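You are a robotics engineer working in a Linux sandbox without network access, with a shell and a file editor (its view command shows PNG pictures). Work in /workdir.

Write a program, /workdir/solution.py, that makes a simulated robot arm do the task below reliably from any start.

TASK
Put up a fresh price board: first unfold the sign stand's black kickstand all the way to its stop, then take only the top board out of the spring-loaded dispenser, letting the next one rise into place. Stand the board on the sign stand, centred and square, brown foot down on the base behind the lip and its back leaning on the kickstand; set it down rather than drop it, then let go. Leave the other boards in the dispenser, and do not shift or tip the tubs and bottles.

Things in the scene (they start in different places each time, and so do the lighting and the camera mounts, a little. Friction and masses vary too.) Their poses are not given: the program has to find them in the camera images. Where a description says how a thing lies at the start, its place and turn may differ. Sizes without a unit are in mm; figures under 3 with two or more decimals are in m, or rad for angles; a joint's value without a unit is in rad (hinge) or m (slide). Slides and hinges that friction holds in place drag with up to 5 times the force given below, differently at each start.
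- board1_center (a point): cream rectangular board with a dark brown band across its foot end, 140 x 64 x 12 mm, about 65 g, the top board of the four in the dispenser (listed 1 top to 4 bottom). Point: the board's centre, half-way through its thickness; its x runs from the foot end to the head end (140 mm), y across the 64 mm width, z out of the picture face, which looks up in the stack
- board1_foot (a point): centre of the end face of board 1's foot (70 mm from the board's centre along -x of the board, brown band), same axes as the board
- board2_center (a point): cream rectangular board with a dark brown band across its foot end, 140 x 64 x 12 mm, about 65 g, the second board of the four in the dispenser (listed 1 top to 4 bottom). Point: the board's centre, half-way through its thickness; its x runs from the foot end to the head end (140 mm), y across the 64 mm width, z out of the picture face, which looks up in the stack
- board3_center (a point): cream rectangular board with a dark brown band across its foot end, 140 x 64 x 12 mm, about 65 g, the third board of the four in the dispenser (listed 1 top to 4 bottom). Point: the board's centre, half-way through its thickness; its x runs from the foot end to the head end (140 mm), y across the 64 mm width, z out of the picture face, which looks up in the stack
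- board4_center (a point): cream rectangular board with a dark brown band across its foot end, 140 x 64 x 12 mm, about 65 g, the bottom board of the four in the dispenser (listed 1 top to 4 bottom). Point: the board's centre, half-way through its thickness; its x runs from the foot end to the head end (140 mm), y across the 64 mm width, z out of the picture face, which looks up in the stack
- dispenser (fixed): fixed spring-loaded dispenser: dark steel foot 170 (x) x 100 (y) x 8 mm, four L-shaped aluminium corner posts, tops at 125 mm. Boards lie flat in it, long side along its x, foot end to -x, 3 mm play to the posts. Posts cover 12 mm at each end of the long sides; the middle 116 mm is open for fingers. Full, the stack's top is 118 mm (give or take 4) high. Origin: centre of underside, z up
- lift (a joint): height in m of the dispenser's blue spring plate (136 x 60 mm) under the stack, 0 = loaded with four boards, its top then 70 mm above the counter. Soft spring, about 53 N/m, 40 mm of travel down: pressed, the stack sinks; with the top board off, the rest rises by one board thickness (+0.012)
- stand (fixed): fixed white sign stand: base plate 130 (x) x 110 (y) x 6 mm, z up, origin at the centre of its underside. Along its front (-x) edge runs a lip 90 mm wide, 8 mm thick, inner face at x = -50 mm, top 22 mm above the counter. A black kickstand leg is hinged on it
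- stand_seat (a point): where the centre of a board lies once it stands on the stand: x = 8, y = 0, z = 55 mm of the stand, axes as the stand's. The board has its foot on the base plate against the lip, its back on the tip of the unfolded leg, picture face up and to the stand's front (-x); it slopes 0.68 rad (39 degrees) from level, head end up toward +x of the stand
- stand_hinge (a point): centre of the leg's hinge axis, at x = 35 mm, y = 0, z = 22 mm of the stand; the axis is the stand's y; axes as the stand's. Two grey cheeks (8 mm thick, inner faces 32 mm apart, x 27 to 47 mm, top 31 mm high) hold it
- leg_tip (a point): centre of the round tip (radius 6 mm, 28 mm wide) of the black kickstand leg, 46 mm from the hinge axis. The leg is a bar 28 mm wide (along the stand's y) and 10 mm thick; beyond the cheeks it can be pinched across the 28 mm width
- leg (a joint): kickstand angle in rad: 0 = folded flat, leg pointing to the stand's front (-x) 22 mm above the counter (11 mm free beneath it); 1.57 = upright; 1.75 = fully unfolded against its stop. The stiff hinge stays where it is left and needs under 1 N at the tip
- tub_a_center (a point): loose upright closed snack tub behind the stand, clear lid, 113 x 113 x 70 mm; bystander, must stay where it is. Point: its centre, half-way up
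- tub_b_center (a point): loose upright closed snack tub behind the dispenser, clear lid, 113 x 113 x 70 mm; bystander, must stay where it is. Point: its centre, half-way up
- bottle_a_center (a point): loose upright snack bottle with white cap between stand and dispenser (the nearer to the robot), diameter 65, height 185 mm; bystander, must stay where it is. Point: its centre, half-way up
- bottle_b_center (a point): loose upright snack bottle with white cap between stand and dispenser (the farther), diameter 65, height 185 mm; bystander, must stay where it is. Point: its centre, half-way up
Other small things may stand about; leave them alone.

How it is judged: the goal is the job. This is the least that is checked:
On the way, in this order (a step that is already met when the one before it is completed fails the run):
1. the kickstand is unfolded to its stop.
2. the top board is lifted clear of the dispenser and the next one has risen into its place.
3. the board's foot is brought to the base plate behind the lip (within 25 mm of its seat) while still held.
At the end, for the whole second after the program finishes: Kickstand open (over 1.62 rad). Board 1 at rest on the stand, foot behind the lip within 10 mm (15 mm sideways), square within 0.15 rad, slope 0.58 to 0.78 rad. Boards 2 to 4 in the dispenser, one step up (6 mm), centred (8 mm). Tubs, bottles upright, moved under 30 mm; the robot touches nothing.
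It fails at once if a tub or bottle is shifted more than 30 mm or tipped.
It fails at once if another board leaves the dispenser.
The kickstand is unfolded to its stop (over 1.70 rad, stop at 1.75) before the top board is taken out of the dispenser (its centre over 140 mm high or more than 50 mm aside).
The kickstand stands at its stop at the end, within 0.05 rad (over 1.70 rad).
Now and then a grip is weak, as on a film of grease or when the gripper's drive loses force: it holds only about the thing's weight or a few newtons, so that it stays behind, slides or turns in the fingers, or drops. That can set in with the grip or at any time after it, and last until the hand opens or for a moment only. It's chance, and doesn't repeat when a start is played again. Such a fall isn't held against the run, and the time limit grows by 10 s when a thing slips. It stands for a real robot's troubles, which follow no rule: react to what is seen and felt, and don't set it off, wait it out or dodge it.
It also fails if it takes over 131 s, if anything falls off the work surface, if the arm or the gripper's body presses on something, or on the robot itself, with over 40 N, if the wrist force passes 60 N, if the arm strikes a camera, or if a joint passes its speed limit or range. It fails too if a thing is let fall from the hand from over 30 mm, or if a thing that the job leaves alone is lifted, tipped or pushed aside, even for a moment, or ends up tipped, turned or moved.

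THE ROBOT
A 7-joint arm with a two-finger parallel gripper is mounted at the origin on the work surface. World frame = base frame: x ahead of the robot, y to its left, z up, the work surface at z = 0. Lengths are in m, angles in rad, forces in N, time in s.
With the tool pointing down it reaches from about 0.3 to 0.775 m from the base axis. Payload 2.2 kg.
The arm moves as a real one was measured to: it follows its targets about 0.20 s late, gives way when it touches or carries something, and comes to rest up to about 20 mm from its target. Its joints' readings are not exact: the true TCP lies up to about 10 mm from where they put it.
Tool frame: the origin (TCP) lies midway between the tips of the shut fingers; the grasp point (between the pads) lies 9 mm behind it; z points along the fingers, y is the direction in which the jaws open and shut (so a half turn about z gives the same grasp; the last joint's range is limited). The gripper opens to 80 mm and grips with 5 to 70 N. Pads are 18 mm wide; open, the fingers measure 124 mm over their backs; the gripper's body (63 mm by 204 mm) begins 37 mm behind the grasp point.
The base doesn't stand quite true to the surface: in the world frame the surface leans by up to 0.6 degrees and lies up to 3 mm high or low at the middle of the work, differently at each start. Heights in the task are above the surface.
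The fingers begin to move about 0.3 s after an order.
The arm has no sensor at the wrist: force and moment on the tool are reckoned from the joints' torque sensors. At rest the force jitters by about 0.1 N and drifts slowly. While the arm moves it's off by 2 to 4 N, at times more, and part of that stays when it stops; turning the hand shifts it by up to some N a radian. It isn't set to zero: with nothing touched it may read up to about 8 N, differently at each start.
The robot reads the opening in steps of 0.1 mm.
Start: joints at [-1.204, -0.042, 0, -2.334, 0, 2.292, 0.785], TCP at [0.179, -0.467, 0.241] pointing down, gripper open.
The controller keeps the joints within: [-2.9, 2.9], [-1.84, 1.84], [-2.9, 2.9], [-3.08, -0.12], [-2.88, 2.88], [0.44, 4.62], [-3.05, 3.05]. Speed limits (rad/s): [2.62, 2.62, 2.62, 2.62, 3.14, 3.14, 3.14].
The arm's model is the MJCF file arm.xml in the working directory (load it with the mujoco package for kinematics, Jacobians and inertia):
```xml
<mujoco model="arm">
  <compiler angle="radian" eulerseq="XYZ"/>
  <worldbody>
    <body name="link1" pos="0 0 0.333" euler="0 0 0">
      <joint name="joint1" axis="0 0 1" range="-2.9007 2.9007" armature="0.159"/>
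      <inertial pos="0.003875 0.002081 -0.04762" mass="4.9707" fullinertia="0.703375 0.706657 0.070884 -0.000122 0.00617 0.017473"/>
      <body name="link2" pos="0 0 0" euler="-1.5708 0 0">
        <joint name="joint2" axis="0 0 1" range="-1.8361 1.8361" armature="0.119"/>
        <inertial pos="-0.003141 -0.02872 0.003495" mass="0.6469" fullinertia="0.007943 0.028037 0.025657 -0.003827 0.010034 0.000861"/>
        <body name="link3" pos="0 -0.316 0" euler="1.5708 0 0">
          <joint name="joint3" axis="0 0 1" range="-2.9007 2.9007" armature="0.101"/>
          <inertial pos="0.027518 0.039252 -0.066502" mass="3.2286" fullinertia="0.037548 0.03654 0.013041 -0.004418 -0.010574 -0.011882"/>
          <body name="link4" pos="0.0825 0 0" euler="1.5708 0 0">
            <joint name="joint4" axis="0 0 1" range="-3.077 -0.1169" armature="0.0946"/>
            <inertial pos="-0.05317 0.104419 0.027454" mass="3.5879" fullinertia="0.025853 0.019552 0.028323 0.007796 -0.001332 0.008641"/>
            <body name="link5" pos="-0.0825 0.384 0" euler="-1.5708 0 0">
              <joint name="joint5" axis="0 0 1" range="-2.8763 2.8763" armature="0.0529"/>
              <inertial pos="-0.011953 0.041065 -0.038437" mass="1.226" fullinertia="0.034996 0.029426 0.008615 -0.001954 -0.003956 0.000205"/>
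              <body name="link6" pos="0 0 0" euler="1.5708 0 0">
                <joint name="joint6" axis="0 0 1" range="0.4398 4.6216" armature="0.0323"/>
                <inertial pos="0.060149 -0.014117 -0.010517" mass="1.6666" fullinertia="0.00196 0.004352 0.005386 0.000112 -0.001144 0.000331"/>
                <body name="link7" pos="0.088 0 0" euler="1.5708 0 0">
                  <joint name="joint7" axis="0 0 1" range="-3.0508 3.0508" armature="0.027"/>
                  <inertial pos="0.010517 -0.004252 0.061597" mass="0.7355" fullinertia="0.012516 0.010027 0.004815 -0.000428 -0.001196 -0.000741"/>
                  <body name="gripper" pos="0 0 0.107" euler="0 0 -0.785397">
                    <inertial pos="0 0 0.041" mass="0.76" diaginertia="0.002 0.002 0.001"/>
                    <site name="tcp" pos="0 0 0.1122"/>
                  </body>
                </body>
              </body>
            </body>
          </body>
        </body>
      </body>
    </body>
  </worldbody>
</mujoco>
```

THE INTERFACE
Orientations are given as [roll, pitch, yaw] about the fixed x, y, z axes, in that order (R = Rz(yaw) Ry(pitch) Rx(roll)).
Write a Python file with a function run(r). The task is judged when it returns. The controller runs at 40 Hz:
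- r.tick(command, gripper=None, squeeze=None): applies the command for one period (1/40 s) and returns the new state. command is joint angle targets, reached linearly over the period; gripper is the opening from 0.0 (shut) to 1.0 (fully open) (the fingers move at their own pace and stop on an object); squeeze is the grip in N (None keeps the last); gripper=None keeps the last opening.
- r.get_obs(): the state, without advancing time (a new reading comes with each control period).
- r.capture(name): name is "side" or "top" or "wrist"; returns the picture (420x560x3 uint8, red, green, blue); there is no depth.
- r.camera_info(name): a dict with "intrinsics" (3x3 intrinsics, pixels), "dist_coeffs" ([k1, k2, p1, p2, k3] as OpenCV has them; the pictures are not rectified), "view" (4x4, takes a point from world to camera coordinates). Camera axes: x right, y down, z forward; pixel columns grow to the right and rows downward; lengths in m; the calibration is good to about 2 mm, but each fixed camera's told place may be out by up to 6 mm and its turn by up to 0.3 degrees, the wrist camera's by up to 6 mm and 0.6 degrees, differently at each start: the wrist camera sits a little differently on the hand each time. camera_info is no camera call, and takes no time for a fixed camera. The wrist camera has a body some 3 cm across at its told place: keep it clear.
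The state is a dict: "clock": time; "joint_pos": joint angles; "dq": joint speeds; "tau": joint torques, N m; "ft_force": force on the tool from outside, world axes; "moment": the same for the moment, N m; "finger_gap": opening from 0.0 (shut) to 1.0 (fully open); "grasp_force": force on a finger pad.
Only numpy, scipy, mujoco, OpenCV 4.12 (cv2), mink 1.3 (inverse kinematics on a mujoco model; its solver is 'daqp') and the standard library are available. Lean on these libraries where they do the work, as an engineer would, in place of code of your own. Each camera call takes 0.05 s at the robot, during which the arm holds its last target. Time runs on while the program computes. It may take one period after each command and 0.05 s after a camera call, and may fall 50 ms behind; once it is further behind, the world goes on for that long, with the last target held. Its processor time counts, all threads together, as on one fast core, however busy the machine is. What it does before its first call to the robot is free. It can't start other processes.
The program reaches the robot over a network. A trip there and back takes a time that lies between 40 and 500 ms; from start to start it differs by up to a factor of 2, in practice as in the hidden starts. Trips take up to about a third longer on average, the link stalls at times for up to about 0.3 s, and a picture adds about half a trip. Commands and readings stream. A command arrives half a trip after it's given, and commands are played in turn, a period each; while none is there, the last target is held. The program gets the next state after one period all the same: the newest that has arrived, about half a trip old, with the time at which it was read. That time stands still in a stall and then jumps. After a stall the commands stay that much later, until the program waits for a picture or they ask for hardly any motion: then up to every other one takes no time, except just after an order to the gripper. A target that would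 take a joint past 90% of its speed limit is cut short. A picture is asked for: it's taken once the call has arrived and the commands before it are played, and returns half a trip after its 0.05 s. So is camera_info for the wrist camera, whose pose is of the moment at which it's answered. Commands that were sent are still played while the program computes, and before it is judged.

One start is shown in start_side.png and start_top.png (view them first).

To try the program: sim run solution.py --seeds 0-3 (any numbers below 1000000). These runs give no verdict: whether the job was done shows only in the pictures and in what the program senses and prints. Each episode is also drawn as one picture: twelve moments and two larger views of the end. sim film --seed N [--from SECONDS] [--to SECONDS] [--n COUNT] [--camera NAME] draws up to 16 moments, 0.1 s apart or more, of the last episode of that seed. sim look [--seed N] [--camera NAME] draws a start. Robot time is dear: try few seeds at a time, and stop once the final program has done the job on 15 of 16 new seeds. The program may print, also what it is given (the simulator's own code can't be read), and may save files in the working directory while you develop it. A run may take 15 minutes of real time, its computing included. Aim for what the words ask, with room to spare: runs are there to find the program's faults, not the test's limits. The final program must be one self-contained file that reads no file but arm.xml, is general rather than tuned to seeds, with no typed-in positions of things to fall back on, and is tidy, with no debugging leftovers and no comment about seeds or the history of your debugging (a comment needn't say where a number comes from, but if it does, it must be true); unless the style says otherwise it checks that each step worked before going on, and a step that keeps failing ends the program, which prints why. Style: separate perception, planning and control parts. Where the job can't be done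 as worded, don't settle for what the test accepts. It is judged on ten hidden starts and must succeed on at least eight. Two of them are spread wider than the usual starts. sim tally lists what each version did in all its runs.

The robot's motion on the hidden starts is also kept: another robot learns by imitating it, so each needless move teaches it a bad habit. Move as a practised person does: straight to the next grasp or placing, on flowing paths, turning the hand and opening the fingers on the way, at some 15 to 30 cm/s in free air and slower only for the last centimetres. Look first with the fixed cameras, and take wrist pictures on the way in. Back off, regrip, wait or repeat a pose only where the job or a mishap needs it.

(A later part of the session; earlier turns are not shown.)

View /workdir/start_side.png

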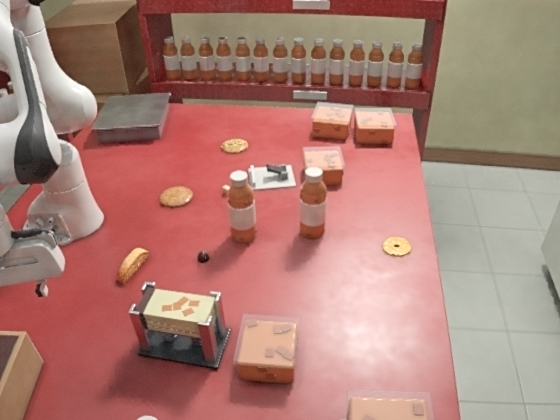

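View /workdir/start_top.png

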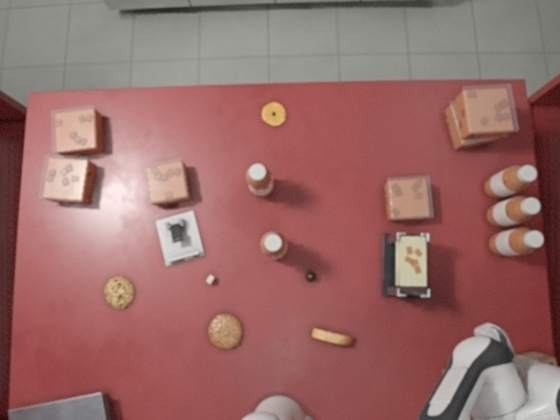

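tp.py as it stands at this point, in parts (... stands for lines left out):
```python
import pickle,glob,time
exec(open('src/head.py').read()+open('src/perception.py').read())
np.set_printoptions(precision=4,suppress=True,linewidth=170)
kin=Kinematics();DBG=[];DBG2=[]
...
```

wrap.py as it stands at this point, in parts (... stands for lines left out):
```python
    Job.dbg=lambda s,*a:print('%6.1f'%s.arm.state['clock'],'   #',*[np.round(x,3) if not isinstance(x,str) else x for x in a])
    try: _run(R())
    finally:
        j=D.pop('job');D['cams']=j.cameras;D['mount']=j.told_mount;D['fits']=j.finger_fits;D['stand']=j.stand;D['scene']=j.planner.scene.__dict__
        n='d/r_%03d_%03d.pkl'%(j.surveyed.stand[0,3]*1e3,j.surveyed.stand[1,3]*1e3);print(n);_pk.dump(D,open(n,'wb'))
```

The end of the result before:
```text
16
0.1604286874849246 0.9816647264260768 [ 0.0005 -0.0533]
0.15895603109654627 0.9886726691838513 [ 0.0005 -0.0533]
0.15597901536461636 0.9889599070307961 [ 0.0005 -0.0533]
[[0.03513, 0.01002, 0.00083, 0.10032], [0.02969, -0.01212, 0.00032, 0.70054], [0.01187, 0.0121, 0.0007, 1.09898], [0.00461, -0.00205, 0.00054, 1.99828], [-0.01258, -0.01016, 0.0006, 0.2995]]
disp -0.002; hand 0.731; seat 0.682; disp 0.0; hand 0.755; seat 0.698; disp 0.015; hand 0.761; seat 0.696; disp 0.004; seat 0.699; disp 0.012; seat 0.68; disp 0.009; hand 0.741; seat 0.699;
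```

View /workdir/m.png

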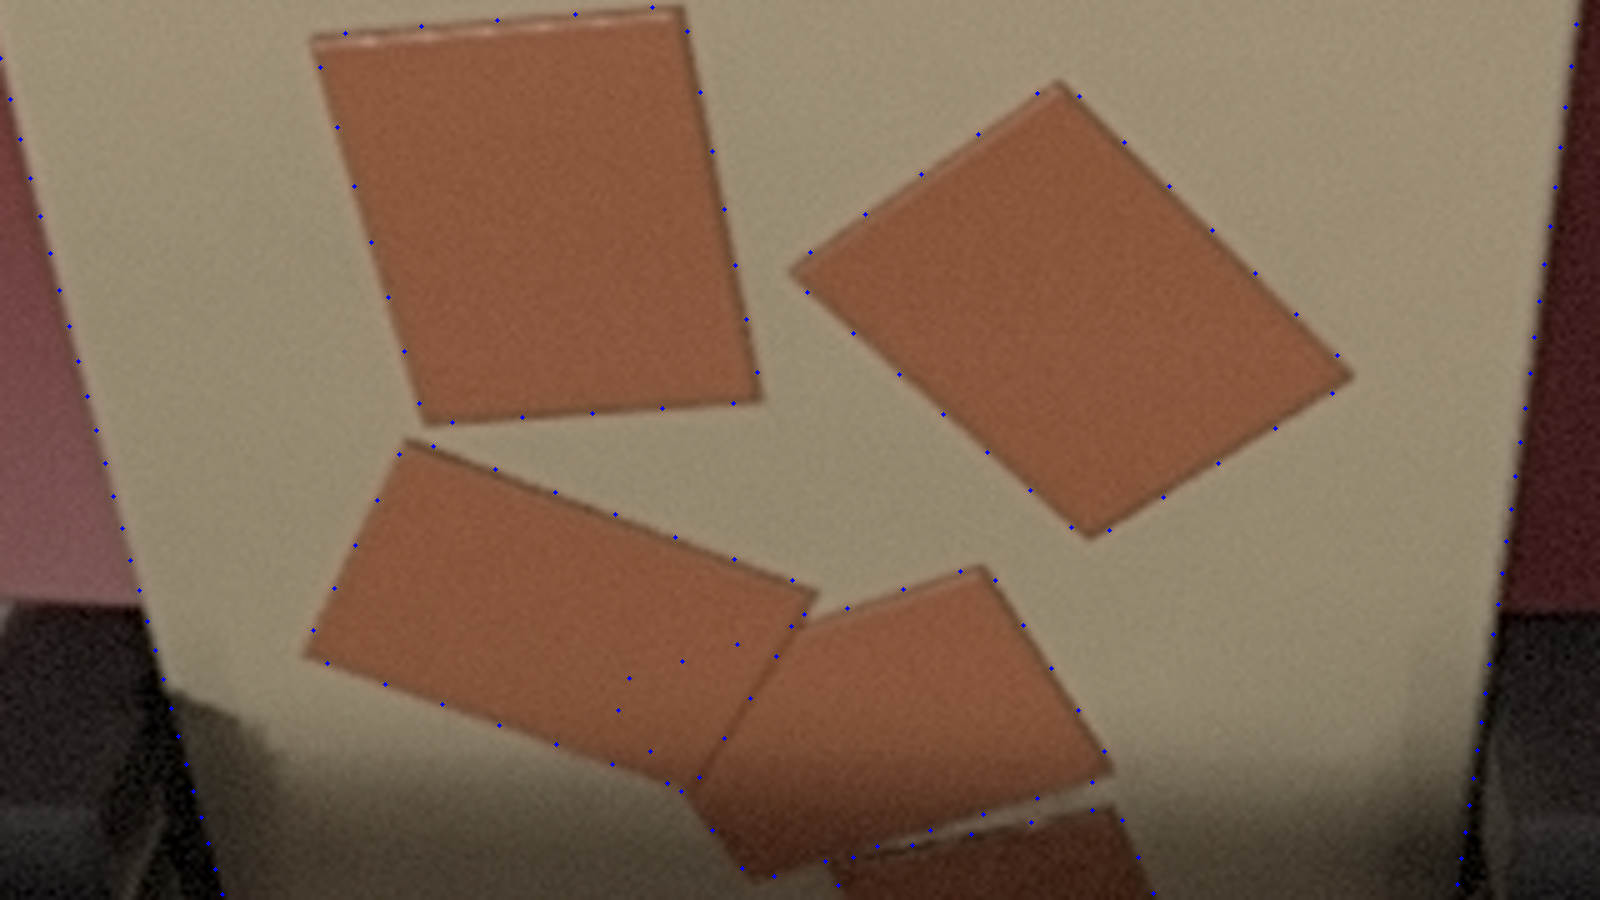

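```bash
cd /workdir; python - <<'E'
s=open('src/head.py').read()
s=s.replace("from functools import partial\n","")
a=s.index("class Kinematics");b=s.index("def curve(")
kin='''class Kinematics:
    """The arm's model: poses, inverse kinematics and dynamics terms."""

    def __init__(self):
        self.model = mujoco.MjModel.from_xml_path("arm.xml")
        self.data = mujoco.MjData(self.model)
        self.config = mink.Configuration(self.model)
        self.reach = mink.FrameTask("tcp", "site", position_cost=100.0, orientation_cost=30.0, lm_damping=0.02)
        self.posture = mink.PostureTask(self.model, cost=1.0)
        self.limits = [mink.ConfigurationLimit(self.model, min_distance_from_limits=0.08)]

    def tool(self, q):
        self.config.update(q)
        return self.config.get_transform_frame_to_world("tcp", "site").as_matrix()

    def link(self, q, name):
        self.config.update(q)
        return self.config.get_transform_frame_to_world(name, "body").as_matrix()

    def solve(self, tool, q, posture, cost, rounds, strictness=1.0):
        """Joint angles for a tool pose, starting from q and drawn toward a posture.

        At strictness 0 the orientation may give a little, which takes the arm past singular poses.
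        """
        self.config.update(np.array(q))
        self.reach.set_target(mink.SE3.from_matrix(tool))
        self.reach.set_orientation_cost(2 + 28 * strictness)
        self.posture.set_target(posture)
        self.posture.set_cost(cost)
        for _ in range(rounds):
            step = mink.solve_ik(self.config, [self.reach, self.posture], 1.0, "daqp", damping=0.3, limits=self.limits)
            self.config.integrate_inplace(step / max(1.0, np.abs(step).max() / 0.3), 1.0)
        return self.config.q

    def joints_for(self, tool):
        """The arm's usual posture for a tool pose (elbow up, forearm little turned), or None."""
        bearing = np.arctan2(tool[1, 3], tool[0, 3])
        last = (np.pi / 4 + bearing - yaw_of(tool) + np.pi) % (2 * np.pi) - np.pi
        q = np.array([bearing, 0.4, 0, -2.1, 0, 2.6, np.clip(last, -2.9, 2.9)])
        q = self.solve(tool, q, np.zeros(7), [0, 0, 0.5, 0, 0.5, 0, 0], 25)
        q = self.solve(tool, q, q, 0.1, 2)
        return q if np.abs(self.tool(q) - tool).max() < 0.001 else None

    def lay_out(self, q, corners):
        """Poses on the curve from q through the corners, their distances along it, and the last joints."""
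        corners = np.array([self.tool(q), *corners])
        span = np.linalg.norm(np.diff(corners[:, :3, 3], axis=0), axis=1).sum()
        poses = curve(corners, int(np.clip(span / 0.012, 8, 45)))
        end = self.joints_for(poses[-1]) if span > 0.11 else self.solve(poses[-1], q, q, 0.3, 12)
        if end is None or np.abs(self.tool(end) - poses[-1]).max() > 0.002:
            raise Failure("a pose is out of the arm's reach")
        return poses, np.linspace(0, span, len(poses)), end

    def track(self, poses, postures, strictness):
        path = [postures[0]]
        for i in range(1, len(poses) - 1):
            guess = path[-1] + postures[i] - postures[i - 1]
            path.append(self.solve(poses[i], guess, postures[i], 0.8, 3, strictness[i]))
        return np.array(path + [postures[-1]])

    def follow(self, q, corners, exact=(True, True)):
        """Joint path on which the tool follows the corners, turned exactly near the ends named."""
        poses, done, end = self.lay_out(q, corners)
        strictness = np.max([near * np.exp(-(d / 0.05) ** 2) for near, d in zip(exact, (done, done[::-1]))], 0)
        return self.track(poses, np.linspace(q, end, len(poses)), strictness)

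    def sweep(self, q, corners, lift):
        """Joint path for travel: the hand turns as is easiest, but not over the first `lift` metres."""
        poses, done, end = self.lay_out(q, corners)
        beyond = np.maximum(done - lift, 0)
        progress = np.hypot(beyond, lift) - lift
        postures = q + (end - q) * progress[:, None] / progress[-1]
        poses[:, :3, :3] = [self.tool(posture)[:3, :3] for posture in postures]
        return self.track(poses, postures, (lift > 0) * np.exp(-(beyond / 0.04) ** 2))

'''+s[s.index("    def dynamics("):b]
s=s[:a]+s[b:].rstrip()+"\n\n\n"+kin.rstrip()+"\n\n"
s=s.replace('''def turn_of(T):''','''def pose_vector(T):
    return np.r_[T[:3, 3], turn_of(T)]


def turn_of(T):''')
s=s.replace("inv = np.linalg.inv\n","FOOT_EDGE = BOARD_HALF * [-1, 0, -1]     # the edge that a leaning board stands on\n\ninv = np.linalg.inv\n").replace("0.0565, 0.070\n\nFOOT","0.0565, 0.070\nFOOT")
open('src/head.py','w').write(s)

s=open('src/perception.py').read()
a=s.index("# The picture on a board");b=s.index("class View")
s=s[:a]+'''# The picture on a board, as measured in wrist pictures: five 20 x 15 mm tiles (x, y, turn).
TILES = [(0.0351, 0.0100, 0.10), (0.0297, -0.0121, 0.70), (0.0119, 0.0121, 1.10),
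         (0.0046, -0.0020, 2.00), (-0.0126, -0.0102, 0.30)]
TILE_HALF, TILE_HEIGHT = np.array([0.010, 0.0075]), 0.0004
BAND_EDGE = -0.0533


'''+s[b:]
s=s.replace("(patch(x + 0.0613, y, (0.0087, 0.032)), BROWN)]","(np.minimum(patch(x, y, BOARD_HALF), BAND_EDGE - x), BROWN)]").replace("for cx, cy, _, turn in TILES","for cx, cy, turn in TILES")
s=s.replace("def nearest_steps(view, points, directions, reach):","def nearest_steps(view, points, directions, reach, either_way):").replace("    rows = np.arange(len(pixels))\n","    step = np.abs(step) if either_way else step\n    rows = np.arange(len(pixels))\n")
s=s.replace("reaches=(8, 4, 2.5)):","reaches, either_way=False):").replace("directions @ T[:3, :3].T, reach)","directions @ T[:3, :3].T, reach, either_way)")
s=s.replace("max(in_view, len(points) / 2)","max(in_view, len(points) / 4)")
s=s.replace("        x = least_squares(lambda x: np.r_[np.arctan(misfit(x) * 4 / reach) * reach / 4, 0.5 * x], x,\n                          method=\"lm\", xtol=1e-3, ftol=1e-3, max_nfev=60).x","        x = least_squares(lambda x: np.r_[np.arctan(misfit(x) * 4 / reach) * reach / 4, 0.5 * x], x,\n                          method=\"lm\", xtol=1e-3, ftol=1e-3, max_nfev=60).x")
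a=s.index("def board_edges");b=s.index("def finger_edges")
s=s[:a]+'''def tile_edges():
    sides = []
    for cx, cy, turn in TILES:
        corners = np.array([(1, 1, 0), (1, -1, 0), (-1, -1, 0), (-1, 1, 0)]) * [*TILE_HALF, 0]
        corners = apply(pose((cx, cy, BOARD_HALF[2] + TILE_HEIGHT), (0, 0, turn)), corners)
        sides += zip(corners, np.roll(corners, -1, 0))
    points, directions = edge_points(sides, 0.003)
    outside = points + 0.0015 * np.cross([0, 0, 1], directions)
    free = np.max([depth for depth, _ in board_sketch(*outside.T[:2])[2:]], 0) < 0
    return points[free], directions[free]


TILE_EDGES = tile_edges()


def board_edges(eye, stacked):
    """Tiles and outline of a board as seen from a point, all in the frame of the board's centre.

    In the dispenser the head end is left out, for it merges with the posts and the boards below.
    """
    x, y, z = BOARD_HALF
    head, left, right = (-z if side_seen and not stacked else z for side_seen in (eye[0] > x, eye[1] > y, eye[1] < -y))
    end = 0.055 if stacked else 0.066
    outline = [[(end, y, left), (-0.05, y, left)], [(BAND_EDGE, y, z), (BAND_EDGE, -y, z)],
               [(-0.05, -y, right), (end, -y, right)]]
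    if not stacked:
        outline.append([(x, -y, head), (x, y, head)])
    return tuple(np.r_[a, b] for a, b in zip(edge_points(outline, 0.003), TILE_EDGES))


'''+s[b:]
s=s.replace("gap / 2 + 0.0091, -0.004\n","gap / 2 + 0.0091, -0.0045\n")
a=s.index("def locate_flat_board")
s=s[:a]+'''def fit_board(view, guess, spread=(0.008,) * 3 + (0.08,) * 3, stacked=False, either_way=False):
    edges = board_edges(apply(inv(guess), view.eye), stacked)
    return fit_edges(view, guess, edges, spread, (16, 8, 4, 2.5), either_way)


def locate_top_board(view, guess):
    """Pose of the dispenser's top board, which is within some centimetres of the guess."""
    face = guess[2, 3] + BOARD_HALF[2]
    coarse = shifted(match_near(view, board_sketch, 0.06, guess, face), (0, 0, -BOARD_HALF[2]))
    return fit_board(view, coarse, [0.01] * 3 + [0.02, 0.02, 0.05], stacked=True)


def is_cream(colours):
    hue = tints(colours)
    return (hue[..., 0] > -0.16) & (hue[..., 1] < -0.15) & (hue[..., 1] > -0.6) & (colours[..., 1] > 50)


def locate_held_board(view, tool, held):
    """The board's pose in the tool's frame, where it may have slid or turned about the pads."""
    spread = (0.004, 0.001, 0.004, 0.01, 0.05, 0.01)
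    board, share = fit_board(view, tool @ held, spread, either_way=True)
    if share > 0.75:
        return inv(tool) @ board
    x, y = np.mgrid[-0.0775:0.08:0.005, -0.0375:0.04:0.005].reshape(2, -1)
    face, *covers = [depth > 0 for depth, _ in board_sketch(x, y)]
    cream = (face & ~np.any(covers, 0)).astype(float)
    pads = pose((0, 0, -0.005))
    options = np.array([tool @ pads @ pose(turn=(0, turn, 0)) @ inv(pads) @ held @ pose((along, 0, 0))
                        for turn, along in product(np.arange(-1.2, 1.2, 0.04), np.arange(-0.03, 0.031, 0.003))])
    points = np.c_[x, y, np.full_like(x, BOARD_HALF[2])] @ options[:, :3, :3].transpose(0, 2, 1)
    pixels = view.project(points + options[:, None, :3, 3])
    shown, seen = view.shows(pixels), is_cream(view.sample(pixels, colour=True))
    count = shown.sum(1, keepdims=True) + 1e-9
    a, b = ((v - (v * shown).sum(1, keepdims=True) / count) * shown for v in (cream, seen))
    agreement = (a * b).sum(1) / np.sqrt(((a * a).sum(1) + 3) * ((b * b).sum(1) + 3))
    fits = [fit_board(view, options[i], spread, either_way=True) for i in np.argsort(-agreement)[:6]]
    board, share = max([(board, share + 0.1), *fits], key=lambda fit: fit[1])
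    return inv(tool) @ board if share > 0.55 else held


def cream_patches(view, least_area):
    """Convex outlines of the cream areas in a picture."""
    mask = is_cream(cv2.blur(view.image, (3, 3))).astype(np.uint8)
    contours, _ = cv2.findContours(cv2.morphologyEx(mask, cv2.MORPH_OPEN, np.ones((3, 3))),
                                   cv2.RETR_EXTERNAL, cv2.CHAIN_APPROX_SIMPLE)
    return [cv2.convexHull(c) for c in contours if cv2.contourArea(c) > least_area]


def find_boards(view, supports):
    """Poses of the boards that show their picture in a wrist view, whether level on a support or leaning."""
    x, y, z = BOARD_HALF
    corners = np.array([(x, y, z), (BAND_EDGE, y, z), (BAND_EDGE, -y, z), (x, -y, z)])
    boards = []
    for outline in cream_patches(view, 1500):
        guesses = []
        if len(outline) >= 4:
            quad = view.rays(cv2.approxPolyN(outline.astype(np.float32), 4))[:, :2]
            for way, turn in product((1, -1), range(4)):
                _, turns, places, errors = cv2.solvePnPGeneric(corners, np.roll(quad[::way], turn, 0), np.eye(3),
                                                               None, flags=cv2.SOLVEPNP_IPPE)
                guesses += [inv(view.to_camera) @ pose(p.ravel(), t) for t, p, error in zip(turns, places, errors)
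                            if error < 0.03 and pose(turn=t)[:3, 2] @ p < 0]
        for height in supports:
            centre = view.on_level(outline.mean(0), height + 2 * z)
            level, _ = best_match(view, board_sketch, 0.075, height + 2 * z, centre[:2], (0.04, 0.04),
                                  np.arange(0, 2 * np.pi, 0.15), 0.003)
            guesses.append(shifted(level, (0, 0, -z)))
        fits = [fit_board(view, guess, (0.015,) * 3 + (0.2,) * 3) for guess in guesses]
        board, share = fit_board(view, max(fits, key=lambda fit: fit[1])[0])
        if share > 0.55:
            boards.append(board)
    return boards


def stack_shift(before, after, dispenser):
    """How much higher the stack's top is in the second of two side views; None if it is hidden."""
    grid = apply(dispenser, level_grid((0, 0), (0.055, 0.042), STACK_TOP, 0.002))
    rises = np.arange(-0.02, 0.0201, 0.002)
    first = tints(before.sample(before.project(grid), colour=True))
    scores = [cv2.matchTemplate(tints(after.sample(after.project(grid + (0, 0, rise)), colour=True)), first,
                                cv2.TM_CCOEFF_NORMED).item() for rise in rises]
    return rises[np.argmax(scores)] if max(scores) > 0.7 else None

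'''
s=s.replace('''    def shows(self''','''    def rays(self, pixels):
        """Directions in the camera's frame, with z = 1."""
        xy = cv2.undistortPoints(np.reshape(pixels, (-1, 1, 2)).astype(float), self.matrix, self.distortion)
        return np.c_[xy[:, 0], np.ones(len(xy))]

    def on_level(self, pixel, height):
        ray = self.rays(pixel)[0] @ self.to_camera[:3, :3]
        return self.eye + ray * (height - self.eye[2]) / ray[2]

    def shows(self''')
a=s.index("        self.focal, self.centre");b=s.index("        self.eye =")
s=s[:a]+'''        self.matrix, self.distortion = np.asarray(info["intrinsics"]), np.asarray(info["dist_coeffs"])
'''+s[b:]
s=s.replace("        return xy * np.polyval(self.radial, r2) * self.focal + self.centre","        k1, k2, _, _, k3 = self.distortion\n        return xy * (1 + r2 * (k1 + r2 * (k2 + r2 * k3))) * np.diag(self.matrix)[:2] + self.matrix[:2, 2]")
s=s.replace('''def locate_stand(view, guess):
    coarse = shifted(match_near(view, stand_sketch, 0.075, guess, guess[2, 3] + 0.006), (0, 0, -0.006))
    edges = stand_edges(apply(inv(coarse), view.eye))
    return fit_edges(view, coarse, edges, [0.01] * 3 + [0.004, 0.004, 0.05], (14, 7, 4, 2.5))
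''','''def fit_stand(view, guess, spread):
    edges = stand_edges(apply(inv(guess), view.eye))
    return fit_edges(view, guess, edges, [spread] * 3 + [0.004, 0.004, 5 * spread], (14, 7, 4, 2.5))


def locate_stand(view, guess):
    coarse = match_near(view, stand_sketch, 0.075, guess, guess[2, 3] + 0.006)
    return fit_stand(view, shifted(coarse, (0, 0, -0.006)), 0.01)
''')
open('src/perception.py','w').write(s)

s=open('src/control.py').read()
a=s.index("    def trajectory(")
s=s[:a]+'''    def trajectory(self, knots, speed, leave, arrive):
        """Joint angles, speeds and accelerations per period, slower near the ends where asked."""
        poses = np.array([self.kin.tool(q) for q in knots])
        length = max(np.linalg.norm(np.diff(poses[:, :3, 3], axis=0), axis=1).sum(),
                     0.1 * np.linalg.norm(turn_of(inv(poses[0]) @ poses[-1])), 1e-4)
        path = CubicSpline(np.linspace(0, length, len(knots)), knots)
        s = np.linspace(0, length, 200)
        limit = np.minimum.reduce([np.full_like(s, speed), leave + 4 * s, arrive + 4 * (length - s),
                                   self.JOINT_SPEED / (np.abs(path(s, 1)).max(axis=1) + 1e-9),
                                   np.sqrt(self.JOINT_ACCELERATION / (np.abs(path(s, 2)).max(axis=1) + 1e-9))])
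        limit[[0, -1]] = 0
        v = np.sqrt((limit ** 2 + 2 * self.ACCELERATION * np.abs(s[:, None] - s)).min(axis=1))
        times = np.r_[0, np.cumsum(2 * np.diff(s) / (v[1:] + v[:-1]))]
        progress = np.interp(np.arange(-3 * DT, times[-1] + 5 * DT, DT), times, s)
        q = gaussian_filter1d(path(progress), 2.0, axis=0, mode="nearest", truncate=2.0)
        dq = np.gradient(q, DT, axis=0)
        return q, dq, gaussian_filter1d(np.gradient(dq, DT, axis=0), 1.5, axis=0, mode="constant")

    def play(self, knots, speed=0.28, leave=1.0, arrive=1.0, free=True, holding=None):
        """Follow a joint path. If a thing of width `holding` leaves the fingers, stop and return False."""
        for self.q, dq, ddq in zip(*self.trajectory(knots, speed, leave, arrive)):
            self.tick(dq, ddq, free)
            if holding and not self.holds(holding):
                self.brake(dq)
                return False
            if holding and self.state["grasp_force"] < 0.4 * self.squeeze and self.squeeze < self.FULL_SQUEEZE:
                self.order(0.0, min(3 * self.squeeze, self.FULL_SQUEEZE))
        return True

    def move(self, corners, exact=(True, True), **how):
        return self.play(self.kin.follow(self.q, corners, exact), **how)

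    def brake(self, dq, periods=12):
        for left in np.linspace(1, 0, periods):
            self.q = self.q + left * dq * DT
            self.tick(left * dq, -dq / (periods * DT), free=False)

    def wait(self, done, timeout):
        for _ in range(round(timeout / DT)):
            if done():
                return True
            self.tick(free=False)
        return done()

    def rest(self):
        """Wait until the readings show the end of the last motion."""
        start = self.periods
        self.wait(lambda: self.periods - start > 12 and self.still, 1.5)

    def nudge(self):
        """Free the joints that have stuck short of their angles."""
        error = self.q - self.state["joint_pos"]
        self.trim += 0.7 * self.spring_and_damper(self.kin.dynamics(self.q, 0, 0)[1])[0] @ error
        self.sliding = np.where(np.abs(error) > 0.0005, 0.8 * np.sign(error), self.sliding)

    def order(self, gap, squeeze=None):
        """Send the fingers to a gap with the next command."""
        self.squeeze = squeeze or self.squeeze
        self.orders = {"gripper": gap / FULL_GAP, "squeeze": self.squeeze}

    def holds(self, width):
        return abs(self.gap - width) < 0.006

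    def close(self, width, squeeze):
        """Shut the fingers; True if they then grip a thing of that width firmly."""
        def firm():
            return self.holds(width) and self.state["grasp_force"] > 0.8 * squeeze

        self.order(0.0, squeeze)
        self.wait(lambda: firm() or self.gap < width - 0.006, 2.0)
        return firm()

    def release(self, gap, ease_to=None):
        """Open the fingers, and ease off to a pose in the time they take to start moving."""
        start = self.periods
        self.order(gap)
        if ease_to is not None:
            self.move([ease_to], speed=0.05, free=False)
        self.wait(lambda: (self.periods - start) * DT > 0.5, 1.0)

    def picture(self, name):
        image = self.robot.capture(name)
        self.state = self.robot.get_obs()
        self.sent.extend([self.q] * self.sent.maxlen)
        self.free_for += self.sent.maxlen
        return image

'''
s=s.replace("    JOINT_SPEED = 1.3\n","    JOINT_SPEED, JOINT_ACCELERATION = 1.3, 3.4\n    FULL_SQUEEZE = 70.0\n")
s=s.replace("        self.periods, self.free_for = 0, 40\n","        self.periods, self.free_for = 0, 0              # periods in all, and since the last contact\n        self.squeeze, self.orders = 20.0, {}\n")
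a=s.index("    def tick(");b=s.index("        self.sliding +=")
s=s[:a]+'''    def spring_and_damper(self, J):
        return self.JOINT_SPRING + J.T * self.FLANGE_SPRING @ J, self.JOINT_DAMPER + J.T * self.FLANGE_DAMPER @ J

    def tick(self, dq=np.zeros(7), ddq=np.zeros(7), free=True):
        """One period toward self.q. The integrator runs only while the tool is free of contact."""
        inertial, J = self.kin.dynamics(self.q, dq, ddq)
        spring, damper = self.spring_and_damper(J)
'''+s[b:]
s=s.replace("self.free_for > 36","self.free_for > self.sent.maxlen").replace("torque), **gripper)\n","torque), **self.orders)\n        self.orders = {}\n")
open('src/control.py','w').write(s)

s=open('src/planning.py').read()
s=s.replace("FOOT_EDGE = np.array([-BOARD_HALF[0], 0, -BOARD_HALF[2]])\n","").replace("BITE = 0.0085 ","BITE = 0.0083 ")
a=s.index("class Planner")
s=s[:a]+'''@dataclass
class Swing:
    """Hand poses that unfold the kickstand."""
    approach: list
    arc: list               # ends beyond the stop, so that the soft arm presses the leg home
    eased: np.ndarray
    retreat: list


@dataclass
class Placing:
    """Hand poses that stand the board on its foot, slide it to the lip and lay it on the leg."""
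    above: np.ndarray
    descent: list           # ends a little inside the plate and the lip
    seated: np.ndarray


class Planner:
    """Chooses hand poses and paths that keep clear of the things in a scene."""

    def __init__(self, kinematics, scene):
        self.kin, self.scene = kinematics, scene

    def clearance(self, poses, spheres, fixtures=True):
        """For each pose, the least distance of its spheres to the bystanders and, if asked, the rest."""
        poses, scene = np.asarray(poses), self.scene
        points = spheres[:, :3] @ poses[:, :3, :3].transpose(0, 2, 1) + poses[:, None, :3, 3]
        columns = [(base, *part) for base in scene.bottles
                   for part in ((BOTTLE_RADIUS, SHOULDER_HEIGHT), (NECK_RADIUS, BOTTLE_HEIGHT))]
        columns += [(base, radius, BULKY_HEIGHT) for base, radius in scene.bulky]
        boxes = [(tub, (-TUB_HALF, -TUB_HALF, -1), (TUB_HALF, TUB_HALF, TUB_HEIGHT)) for tub in scene.tubs]
        if fixtures:
            columns.append((np.zeros(3), 0.115, 0.4))       # the robot's own base
            boxes += [(scene.dispenser, (-0.08, -0.042, -1), (0.08, 0.042, POST_TOP)),
                      (scene.stand, (-0.06, -0.045, -1), (0.05, 0.045, 0.025))]

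        def near(base):
            return np.linalg.norm(poses[:, :2, 3] - base[:2], axis=1).min() < 0.3

        gaps = [column_distance(points, *column) for column in columns if near(column[0])]
        gaps += [box_distance(points, *box) for box in boxes if near(box[0][:3, 3])]
        gaps.append(points[..., 2] - scene.stand[2, 3] + (0 if fixtures else 1))
        return (np.min(gaps, 0) - spheres[:, 3]).min(1)

    def hand_clearance(self, poses, gap):
        return np.minimum(self.clearance(poses, BODY), self.clearance(poses, finger_spheres(gap), False))

    def wrist_clearance(self, joints):
        return np.min([self.clearance([self.kin.link(q, name) for q in joints], WRIST[name]) for name in WRIST], 0)

    def post_clearance(self, tool):
        """Of the open fingers to the dispenser's corner posts."""
        fingers = finger_spheres(FULL_GAP)
        points = np.abs(apply(inv(self.scene.dispenser) @ tool, fingers[:, :3]))
        return (box_distance(points, np.eye(4), (0.058, 0.02, -1), (0.079, 0.041, POST_TOP)) - fingers[:, 3]).min()

    def bottle_side(self):
        """+1 if the bottle nearest to the stand is on its left, else -1."""
        return np.sign(min(apply(inv(self.scene.stand), self.scene.bottles), key=np.linalg.norm)[1])

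    def choose(self, options, keys_of, room_of, gap, what):
        """The best settings among (awkwardness, settings) options.

        keys_of(*settings) gives the main hand poses, room_of(*settings) the clearance of the whole
        motion. Clearance counts up to ROOM, and a unit of awkwardness as much as 3 mm of it.
        """
        def score(room, awkwardness):
            return np.minimum(room, ROOM) - 0.003 * awkwardness

        options = sorted(options)
        best, best_score, best_room = None, -np.inf, -np.inf
        for start in range(0, len(options), 16):
            batch = [option for option in options[start:start + 16] if score(ROOM, option[0]) > best_score]
            if not batch:
                break
            keys = np.array([keys_of(*settings) for _, settings in batch])
            rooms = self.hand_clearance(keys.reshape(-1, 4, 4), gap).reshape(len(batch), -1).min(1)
            bounds = score(rooms, np.array([awkwardness for awkwardness, _ in batch]))
            for i in np.argsort(-bounds):
                if bounds[i] <= best_score:
                    break
                awkwardness, settings = batch[i]
                joints = [self.kin.joints_for(tool) for tool in keys[i]]
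                if any(q is None for q in joints):
                    continue
                room = min(rooms[i], room_of(*settings), self.wrist_clearance(joints).min())
                awkwardness += 2 * max(max(np.hypot(q[2], q[4]) for q in joints) - 0.6, 0)
                if score(room, awkwardness) > best_score:
                    best, best_score, best_room = settings, score(room, awkwardness), room
        self.last = best_room
        if best_room < -0.01:
            raise Failure(f"there is no room for the hand to {what}")
        return best

    def route(self, q, goal, held=None):
        """Joint path of the lowest arch from q to the goal that clears everything.

        A held board is first lifted straight up.
        """
        start, loose, lift = self.kin.tool(q), finger_spheres(FULL_GAP), []
        if held is not None:
            loose, lift = np.r_[loose, board_spheres(held)], [shifted(start, (0, 0, up)) for up in (0.02, 0.045)]
        takeoff = lift[-1] if lift else start
        level = (goal[:3, 3] - takeoff[:3, 3]) * [1, 1, 0]
        best, best_lack = None, np.inf
        for top, lead in product(max(takeoff[2, 3], goal[2, 3]) + np.arange(0.0, 0.25, 0.03), (0.25, 0.05)):
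            corners = [*lift, shifted(takeoff, lead * level + (0, 0, top - takeoff[2, 3])),
                       shifted(goal, -lead * level + (0, 0, top - goal[2, 3])), goal]
            joints = self.kin.sweep(q, corners, 0.03 if lift else 0.0)
            poses = np.array([self.kin.tool(knot) for knot in joints])
            from_ends = np.linalg.norm(poses[:, None, :3, 3] - poses[[0, -1], :3, 3], axis=-1)
            lack = -np.inf
            for room in (self.clearance(poses, BODY), self.clearance(poses, loose, False),
                         self.clearance(poses, loose), self.wrist_clearance(joints)):
                needed = np.minimum(TRAVEL_ROOM, (room[[0, -1]] + 0.15 * from_ends).min(1)) - 0.003
                lack = max(lack, (needed - room).max())
            if lack <= 0:
                return joints
            if lack < best_lack - 0.003:
                best, best_lack = joints, lack
        return best

    def viewpoint(self, thing, slant, distance):
        """A pose from which the wrist camera shows the thing.

        The hand is turned like the thing and slants in the plane of the arm, as far as there is room.
        """
        bearing = np.arctan2(thing[1, 3], thing[0, 3])

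        def keys_of(slant, distance):
            tool = hand_pose(thing[:3, 3], slant, 0, bearing) @ pose(turn=(0, 0, bearing - yaw_of(thing)))
            return [tool @ pose((0.27 * distance - 0.056, 0, -distance))]

        def room_of(*settings):
            return self.hand_clearance(keys_of(*settings), FULL_GAP)[0] - 0.012

        options = [(3 * abs(change) + 12 * more, (slant + change, distance + more))
                   for change, more in product((0, -0.1, -0.2, -0.3, 0.3), (0, 0.02, 0.04, 0.06, 0.09))]
        return keys_of(*self.choose(options, keys_of, room_of, FULL_GAP, "take a picture"))[0]

    def leg_swing(self, angle, start):
        """Unfold the leg from an angle, pinching it so lightly that its tip turns between the pads."""
        stand = self.scene.stand

        def at(a, tilt_from, tilt_to, roll, yaw):
            tilt = np.interp(a, (0.2, LEG_STOP), (tilt_from, tilt_to))
            return stand @ backed(hand_pose(leg_point(a, PINCH_RADIUS), tilt, roll, yaw), -0.007)

        def keys_of(rise, *turns):
            return [at(a, *turns) for a in np.linspace(angle, LEG_STOP, 3)]

        def swing(rise, *turns):
            arc = [at(a, *turns) for a in np.linspace(angle, LEG_STOP, 8)]
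            push, eased = (shifted(arc[-1], extra * stand[:3, 0]) for extra in (0.02, 0.007))
            return Swing([shifted(arc[0], (0, 0, rise)), arc[0]], [*arc[1:], push], eased,
                         [shifted(eased, (0, 0, 0.035)), stand @ hand_pose((0.025, 0, 0.16))])

        def room_of(*settings):
            plan = swing(*settings)
            poses = np.r_[curve([start, *plan.approach], 8), plan.arc, curve([plan.eased, *plan.retreat], 6)]
            tips = apply(inv(stand) @ plan.approach[-1], list(product((-PAD_HALF, PAD_HALF), (-0.037, 0.037), [0])))
            return min(self.hand_clearance(poses, PINCH_GAP).min(), tips[:, 2].min() + 0.003)

        side = self.bottle_side()
        options = [(rise + 0.8 * abs(a - 0.1) + 0.8 * abs(b) + 6 * roll + 6 * abs(yaw), (rise, a, b, side * roll, yaw))
                   for rise, a, b, roll, yaw in product((0.06, 0.14), (0.1, 0.35, 0.6, 0.85, -0.2, -0.45),
                                                        (0, 0.3, 0.6, -0.35), (0, 0.12, 0.24, 0.36), (0, 0.2, -0.2))]
        return swing(*self.choose(options, keys_of, room_of, PINCH_GAP, "unfold the kickstand"))

    def placing(self, held, lean):
        """With a sideways lean, which keeps the hand off a close bottle, one corner of the foot lands first."""
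        rest = apply(pose(SEAT, (0, -SLOPE, 0)), FOOT_EDGE) + (0, 0, BOARD_HALF[1] * abs(np.sin(lean)))
        hand = pose(-FOOT_EDGE) @ inv(held)

        def at(back, up, steeper):
            foot = pose(rest + (back, 0, up), (lean, 0, 0)) @ pose(turn=(0, -SLOPE - steeper, 0))
            return self.scene.stand @ foot @ hand

        return Placing(at(0.008, 0.045, 0.06), [at(0.008, 0.004, 0.09), at(0.007, -0.002, 0.08), at(-0.004, -0.004, 0.01)],
                       at(0, 0, 0))

    def withdrawal(self, tool):
        """Where the open hand goes from a placed board: straight back if there is room, else straight up."""
        ways = [backed(tool, 0.085), shifted(tool, (0, 0, 0.085))]
        rooms = [min(self.hand_clearance(curve([tool, way], 5), FULL_GAP).min(), TRAVEL_ROOM) for way in ways]
        return ways[np.argmax(rooms)], max(rooms)

    def board_grasp(self, board):
        """The hand's pose in the board's frame and the lean, with room both to take and to place it."""
        def grasp(along, tilt):
            return hand_pose((along, 0, BOARD_HALF[2] - BITE + PAD_HALF * abs(np.sin(tilt))), tilt)

        def keys_of(along, tilt, lean):
            put = self.placing(inv(grasp(along, tilt)), lean)
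            return [board @ grasp(along, tilt), put.above, put.descent[-1]]

        def room_of(*settings):
            take, above, seated = keys_of(*settings)
            poses = np.r_[curve([shifted(take, (0, 0, 0.085)), take], 4), curve([above, seated], 4)]
            return min(self.hand_clearance(poses, FULL_GAP).min(), self.withdrawal(seated)[1],
                       self.post_clearance(take) + 0.008)

        side = self.bottle_side()
        options = [(40 * abs(along) + 2 * abs(tilt + 0.25) + 22 * lean, (along, tilt, side * lean))
                   for along, tilt, lean in product(np.linspace(-0.042, 0.042, 7),
                                                    (-0.25, -0.37, -0.5, -0.1, 0.05, 0.2, 0.35, 0.5), (0, 0.06, 0.12))]
        along, tilt, lean = self.choose(options, keys_of, room_of, FULL_GAP, "take and place the board")
        return grasp(along, tilt), lean

'''
s=s.replace("PINCH_GAP, PINCH_RADIUS","BULKY_HEIGHT = 0.21     # allowed for a large thing that is seen only from above\nPINCH_GAP, PINCH_RADIUS",1)
open('src/planning.py','w').write(s)
E
cat > src/job.py <<'E'

# ======================================================================== the job

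BOARD_WIDTH = 2 * BOARD_HALF[1]
STACKED = pose((0, 0, STACK_TOP - BOARD_HALF[2]))       # the top board in the dispenser's frame
SEATED = pose(SEAT, (0, -SLOPE, 0))                     # the placed board in the stand's frame
LAST_TRY_BY = 112.0                                     # s; a later try would not end in time


class Job:
    def __init__(self, robot):
        self.kin = Kinematics()
        self.arm = Arm(robot, self.kin)
        self.cameras = {name: robot.camera_info(name) for name in ("top", "side", "wrist")}
        self.told_mount = self.cameras["wrist"]["view"] @ self.arm.tool
        self.finger_fits = []
        self.surveyed = survey(self.fixed_view("top"))
        self.first_side_view = self.fixed_view("side")
        self.planner = Planner(self.kin, self.surveyed)
        self.found_dispenser = None

    @property
    def scene(self):
        return self.planner.scene

    def say(self, text):
        print(f"{self.arm.state['clock']:5.1f} s  {text}")

    def dbg(self,*a): pass

    def fixed_view(self, name):
        return View(self.arm.picture(name), self.cameras[name], self.cameras[name]["view"])

    def wrist_view(self):
        """A wrist picture in world coordinates. Wide open fingers in it correct the camera's told mount."""
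        image, info = self.arm.picture("wrist"), self.cameras["wrist"]
        if self.arm.gap > FULL_GAP - 0.002 and len(self.finger_fits) < 3:
            fingers, share = locate_fingers(View(image, info, self.told_mount), self.arm.gap)
            self.dbg('fingers',fingers[:3,3]*1e3,share)
            if share > 0.75:
                self.finger_fits.append(pose_vector(fingers))
        correction = pose(*np.split(np.median(self.finger_fits, 0), 2)) if self.finger_fits else np.eye(4)
        return View(image, info, self.told_mount @ correction @ inv(self.arm.tool))

    def travel(self, goal):
        self.arm.order(FULL_GAP)
        self.arm.play(self.planner.route(self.arm.q, goal))

    # ---- the kickstand

    def look_at_stand(self):
        """Update the stand's pose and return the leg's angle."""
        for _ in range(3):
            view = self.wrist_view()
            stand, share = locate_stand(view, self.scene.stand)
            self.dbg('stand',stand[:3,3]*1e3,share)
            if share > 0.6:
                self.planner.scene = self.surveyed.corrected(stand)
                return leg_angle(view, stand)
        raise Failure("the wrist camera does not find the stand")

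    def unfold_leg(self):
        arm = self.arm
        self.travel(self.planner.viewpoint(self.scene.stand, 0.36, 0.185))     # from above, the angle is unclear
        angle = self.look_at_stand()
        for squeeze in (9.0, 12.0, 16.0, 12.0):
            self.say(f"kickstand at {angle:.2f} rad")
            swing = self.planner.leg_swing(min(angle, LEG_STOP), arm.goal)
            self.dbg('room',self.planner.last*1e3)
            arm.order(PINCH_GAP)
            arm.move(swing.approach, exact=(False, True), arrive=0.05)
            if (arm.close(LEG_WIDTH, squeeze)
                    and arm.move(swing.arc, speed=0.09, arrive=0.04, free=False, holding=LEG_WIDTH)):
                arm.release(FULL_GAP, swing.eased)
                arm.move(swing.retreat, exact=(True, False))
            else:
                self.say("no firm hold on the kickstand")
                arm.release(PINCH_GAP)
                arm.order(FULL_GAP)
                arm.move([shifted(arm.goal, (0, 0, 0.08)), swing.retreat[-1]], exact=(True, False))
            angle = self.look_at_stand()
            if angle >= LEG_STOP - 0.005:       # the stop reads as about 1.77
                self.say(f"kickstand at its stop (reads {angle:.2f} rad)")
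                return
        raise Failure("the kickstand does not reach its stop")

    # ---- the board

    def in_stack(self, board):
        offset = pose_vector(inv(self.scene.dispenser @ STACKED) @ board)
        return (np.abs(offset) < (0.012, 0.012, 0.008, 0.06, 0.06, 0.12)).all()

    def loose_board(self, view):
        """A board in a wrist view that is not part of the stack, or None."""
        supports = self.scene.stand[2, 3] + np.array([0, TUB_HEIGHT, POST_TOP])
        return next((board for board in find_boards(view, supports) if not self.in_stack(board)), None)

    def sight_board(self, guess, stacked, first):
        """Go above a board and find it exactly. After a slip, a loose board there comes before the stack."""
        grasp, _ = self.planner.board_grasp(guess)
        self.travel(shifted(guess @ grasp, (0, 0, 0.085)))
        for _ in range(3):
            view = self.wrist_view()
            loose = None if first else self.loose_board(view)
            if loose is not None:
                return loose
            board, share = locate_top_board(view, guess) if stacked else fit_board(view, guess)
            self.dbg('board',board[:3,3]*1e3,turn_of(board),share)
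            if share > 0.7 and self.finger_fits:
                if first:
                    self.found_dispenser = pose(board[:3, 3], (0, 0, yaw_of(board))) @ inv(STACKED)
                    self.planner.scene = self.surveyed.corrected(self.scene.stand, self.found_dispenser)
                return board
        raise Failure("the wrist camera does not find both the board and the fingers")

    def grip_board(self, take):
        """Grip across the width, so shallowly that the next board stays free."""
        arm = self.arm
        arm.move([shifted(take, (0, 0, 0.04)), take], arrive=0.025)
        for _ in range(4):
            firm = arm.close(BOARD_WIDTH, 40.0)
            too_deep = take[2, 3] - arm.tool[2, 3]
            self.dbg('grip',arm.gap*1e3,(arm.tool-arm.goal)[:3,3]*1e3)
            if firm and -0.0025 < too_deep < 0.0018:
                return True
            if not arm.holds(BOARD_WIDTH):
                return False
            self.say("the grip is " + ("at the wrong depth" if firm else "weak") + "; gripping again")
            arm.release(FULL_GAP)
            arm.nudge()
        return False

    def carry_board(self, held, lean):
        """Bring the board over the stand; returns how it then lies in the hand, or None if it is lost."""
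        arm = self.arm
        path = self.planner.route(arm.q, self.planner.placing(held, lean).above, held)
        for _ in range(3):
            if not arm.play(path, leave=0.05, holding=BOARD_WIDTH):
                return None
            view = self.wrist_view()
            if not arm.holds(BOARD_WIDTH):
                return None
            expected, held = held, locate_held_board(view, arm.tool, held)
            change = pose_vector(inv(expected) @ held)
            self.dbg('inhand',change[:3]*1e3,change[3:])
            if abs(change[4]) < 0.12 and abs(change[0]) < 0.01:
                break
            self.say("the board has shifted in the fingers; following it")
            path = self.kin.follow(arm.q, [self.planner.placing(held, lean).above])
        return held

    def set_board_down(self, held, lean):
        """Lower the foot until the plate holds the hand up, then let go. False if the board is lost first."""
        arm, put = self.arm, self.planner.placing(held, lean)
        corners = put.descent
        for _ in range(4):
            if not arm.move(corners, speed=0.15, arrive=0.012, free=False, holding=BOARD_WIDTH):
                return False
            arm.rest()
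            held_up = arm.tool[:3, 3] - arm.goal[:3, 3]
            self.dbg('pressed',held_up@self.scene.stand[:3,:3]*1e3)
            if not arm.holds(BOARD_WIDTH):
                return False
            if held_up[2] > 0.0015:
                break
            corners = [shifted(arm.goal, (0, 0, -0.004))]
        arm.release(FULL_GAP, shifted(arm.goal, 0.6 * held_up))
        arm.move([self.planner.withdrawal(arm.goal)[0]], leave=0.08)
        return True

    def inspect_board(self):
        """The pose of the board just let go (None if not seen), and whether it stands as it should."""
        view, stand = self.wrist_view(), self.scene.stand
        board, share = fit_board(view, stand @ SEATED)
        if share < 0.6:
            board = self.loose_board(view)
            if board is None:
                return None, False
        seen, stand_share = fit_stand(view, stand, 0.003)
        placed = inv(seen if stand_share > 0.4 else stand) @ board
        foot = apply(placed, FOOT_EDGE) - apply(SEATED, FOOT_EDGE)
        self.dbg('final',share,stand_share)
        self.say(f"board's foot {np.round(1000 * foot, 1)} mm from its seat, "
                 f"slope {pitch_of(placed):.2f} rad, turned {yaw_of(placed):.2f} rad")
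        return board, ((np.abs(foot) < (0.008, 0.01, 0.008)).all() and abs(yaw_of(placed)) < 0.1
                       and abs(pitch_of(placed) - SLOPE) < 0.07)

    def search_board(self, place):
        """Find a board that fell near a place: there, then wherever the fixed cameras show cream."""
        def look(point):
            level = self.scene.stand[2, 3]
            self.travel(self.planner.viewpoint(pose((point[0] + 0.04, point[1], level)), 0.0, 0.3))
            return self.loose_board(self.wrist_view())

        board = look(place)
        for name in ("top", "side"):
            if board is not None:
                break
            view = self.fixed_view(name)
            stack = view.project(apply(self.surveyed.dispenser, (0, 0, STACK_TOP)))
            points = [view.on_level(patch.mean(0), 0.012) for patch in cream_patches(view, 150)
                      if cv2.pointPolygonTest(patch, stack, True) < -5]
            points = [p for p in points if np.linalg.norm(p[:2] - place[:2]) < 0.35 and np.hypot(*p[:2]) > 0.28]
            if points:
                board = look(min(points, key=lambda p: np.linalg.norm(p[:2] - place[:2])))
        return board

    def check_stack(self):
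        shift = stack_shift(self.first_side_view, self.fixed_view("side"), self.surveyed.dispenser)
        self.dbg('stack',-1 if shift is None else shift)
        if shift is None:
            self.say("the dispenser is hidden from the side camera")
        elif shift < -0.008:
            raise Failure("the next board has not risen in the dispenser")

    def put_up_board(self):
        arm = self.arm
        board, stacked = self.scene.dispenser @ STACKED, True
        for attempt in range(6):
            if arm.state["clock"] > LAST_TRY_BY:
                break
            board = self.sight_board(board, stacked, attempt == 0)
            grasp, lean = self.planner.board_grasp(board)
            self.dbg('room',self.planner.last*1e3,grasp[0,3],pitch_of(grasp),lean)
            held = self.carry_board(inv(arm.tool) @ board, lean) if self.grip_board(board @ grasp) else None
            if held is not None and self.set_board_down(held, lean):
                board, seated = self.inspect_board()
                if seated:
                    self.check_stack()
                    return
                self.say("the board is not seated")
                place = self.scene.stand[:3, 3]
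            else:
                self.say("the board is not in the fingers")
                place = arm.tool[:3, 3]
                board = board if np.linalg.norm(place[:2] - board[:2, 3] - board[:2, 0] * grasp[0, 3]) < 0.03 else None
                arm.release(FULL_GAP)
            if board is None:
                board = self.search_board(place)
            if board is None:
                raise Failure("the fallen board is not to be found with its picture up")
            stacked = self.in_stack(board)
        raise Failure("the board does not stay in the fingers or on the stand")


def run(r):
    try:
        job = Job(r)
        job.unfold_leg()
        job.put_up_board()
        job.say("done")
    except Failure as failure:
        print("Stopped:", failure)
E
sed -i "s/D\['stand'\]=j.stand/D['stand']=j.scene.stand/" wrap.py
python - <<'E'
s=open('tplan.py').read()
s=s.replace("t=time.process_time();q,dq,ddq=arm.trajectory(c,speed,leave,arrive)","t=time.process_time();q,dq,ddq=arm.trajectory(c if isinstance(c,np.ndarray) else kin.follow(arm.q,c,{'app':(0,1),'ret':(1,0)}.get(name,(1,1))),speed,leave,arrive)")
a=s.index("        cc=curve");b=s.index("        po=[kin");s=s[:a]+s[b:]
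s=s.replace("P.leg_swing(sc.stand,","P.leg_swing(").replace("P.board_grasp(B,sc.stand)","P.board_grasp(B)").replace("P.placing(sc.stand,","P.placing(").replace("put.above,.064,inv(g),[shifted(B@g,(0,0,.02)),shifted(B@g,(0,0,.045))])","put.above,inv(g))").replace("mv('put',[put.touch],arrive=.03);mv('pr',[put.press],.03);mv('ex',[put.exit])","mv('put',put.descent,.15,arrive=.012);mv('ex',[P.withdrawal(arm.goal)[0]])")
open('tplan.py','w').write(s)
E
export OMP_NUM_THREADS=1 OPENBLAS_NUM_THREADS=1; python tp.py >/dev/null 2>&1; sed -i 's/locate_flat_board/locate_top_board/' tp.py press_tail.py; python tp.py | tail -2 | cut -c1-200;  python tplan.py
```

```text
[(2, [([0.35, -0.45, 0.0], 0.064)]), (3, [([0.36, -0.48, 0.0], 0.064)]), (4, [([0.34, -0.48, 0.0], 0.064)]), (5, [([0.36, -0.47, 0.0], 0.069)]), (6, [([0.34, -0.46, 0.0], 0.068)]), (7, [([0.34, -0.49,
99 [37, 77]
4 leg 8 [ 0.36 -0.09 -0.03] 0.0 board 12 42.0 -0.25 0.12 app 7 0 3.4 dev 0 14.3
6 leg 10 [-0.    0.19 -0.  ] 0.0 board 14 14.0 -0.5 0.0 arc 10 2 4.1 dev 0 14.075
8 leg 11 [-0.   -0.09 -0.  ] 0.0 board 24 0.0 -0.25 0.0 ret 11 2 3.0 dev 0 14.274999999999999
22 leg 5 [-0.   -0.09  0.  ] 0.0 board 24 0.0 -0.25 -0.0 ret 5 2 2.9 dev 0 15.225
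23 leg 8 [-0.   -0.09 -0.  ] 0.0 board 24 0.0 -0.25 0.0 ret 8 2 3.0 dev 0 13.8
26 leg 6 [-0.   -0.09  0.  ] 0.0 board 24 0.0 -0.25 0.0 ret 6 2 3.0 dev 0 14.725
27 leg 9 [-0.36 -0.12 -0.15] -0.56 board 13 0.0 -0.25 -0.0 app 6 0 5.2 dev 0 15.424999999999999
34 leg 7 [ 0.36 -0.09 -0.03] 0.0 board 16 -14.0 -0.1 0.0 ret 7 0 4.5 dev 0 15.6
35 leg 9 [-0.   -0.09 -0.2 ] 0.0 board 24 0.0 -0.25 -0.0 ret 9 2 3.0 dev 0 16.225
37 leg 10 [-0.   -0.09  0.  ] 0.0 board 14 0.0 -0.5 -0.0 app 9 0 3.7 dev 0 14.524999999999999
42 leg 14 [ 0.12 -0.09 -0.01] 0.0 board 13 0.0 0.2 0.0 carry 11 0 2.8 dev 0 14.075000000000001
43 leg 8 [-0.    0.19  0.  ] 0.0 board 14 14.0 -0.5 0.0 arc 8 2 4.1 dev 0 13.350000000000001
48 leg 9 [ 0.36 -0.09 -0.03] 0.0 board 15 -28.0 -0.37 0.06 ret 9 0 3.5 dev 0 13.825
64 leg 10 [-0.   -0.09  0.  ] 0.0 board 24 0.0 -0.25 -0.0 ret 10 2 3.0 dev 0 17.025
68 leg 11 [-0.   -0.09  0.  ] 0.0 board 24 0.0 -0.25 0.0 ret 11 2 2.9 dev 0 14.9
75 leg 10 [-0.   -0.09  0.  ] 0.0 board 22 0.0 -0.25 0.0 ret 10 2 2.6 dev 0 13.9
77 leg 16 [-0.36 -0.09  0.03] 0.0 board 8 -42.0 0.2 -0.0 put 3 1 4.3 dev 0 15.725
79 leg 11 [-0.37  0.17 -0.07] 0.0 board 10 42.0 -0.5 -0.06 put 10 0 5.5 dev 0 16.0
81 leg 10 [-0.   -0.09  0.  ] 0.0 board 14 0.0 -0.5 -0.0 ret 10 2 3.6 dev 0 16.200000000000003
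92 leg 10 [-0.   -0.09 -0.  ] 0.0 board 24 0.0 -0.25 -0.0 ret 10 2 3.0 dev 0 15.274999999999999
102 leg 4 [0.37 0.17 0.07] 0.0 board 10 42.0 -0.5 0.12 app 4 0 5.5 dev 0 14.975
106 leg 10 [-0.   -0.09  0.  ] 0.0 board 24 0.0 -0.25 -0.0 ret 10 2 2.7 dev 0 15.475
109 leg 6 [-0.   -0.09 -0.  ] 0.0 board 24 0.0 -0.25 -0.0 ret 6 2 2.8 dev 0 14.949999999999998
113 leg 6 [ 0.36 -0.09 -0.03] 0.0 board -1 0.0 -0.5 0.12 dn -1 0 4.5 dev 0 13.425
115 leg 12 [-0.   -0.09 -0.  ] 0.0 board 24 0.0 -0.25 -0.0 ret 12 2 3.2 dev 0 16.075
116 leg 10 [-0.   -0.09  0.  ] 0.0 board 24 0.0 -0.25 0.0 ret 10 2 3.3 dev 0 14.999999999999998
117 leg 20 [ 0.12 -0.09 -0.01] 0.0 board 13 0.0 -0.5 0.0 put 11 1 3.7 dev 0 13.174999999999999
118 leg 10 [-0.   -0.09  0.  ] 0.0 board 24 0.0 -0.25 -0.0 ret 10 2 3.4 dev 0 17.125
[[13.17  0.24  0.2   0.16  2.57  0.01  0.01  0.01  0.02  0.    0.05  0.78  0.23]
 [14.9   0.24  0.23  0.25  3.14  0.03  0.02  0.02  0.14  0.01  0.48  1.16  0.91]
 [16.09  0.24  0.23  0.28  4.64  0.04  0.59  0.08  0.2   0.01  0.74  1.75  1.45]
 [17.62  0.27  0.26  0.37  6.88  0.09  2.48  0.43  0.38  0.01  1.1   2.19  2.21]]
```

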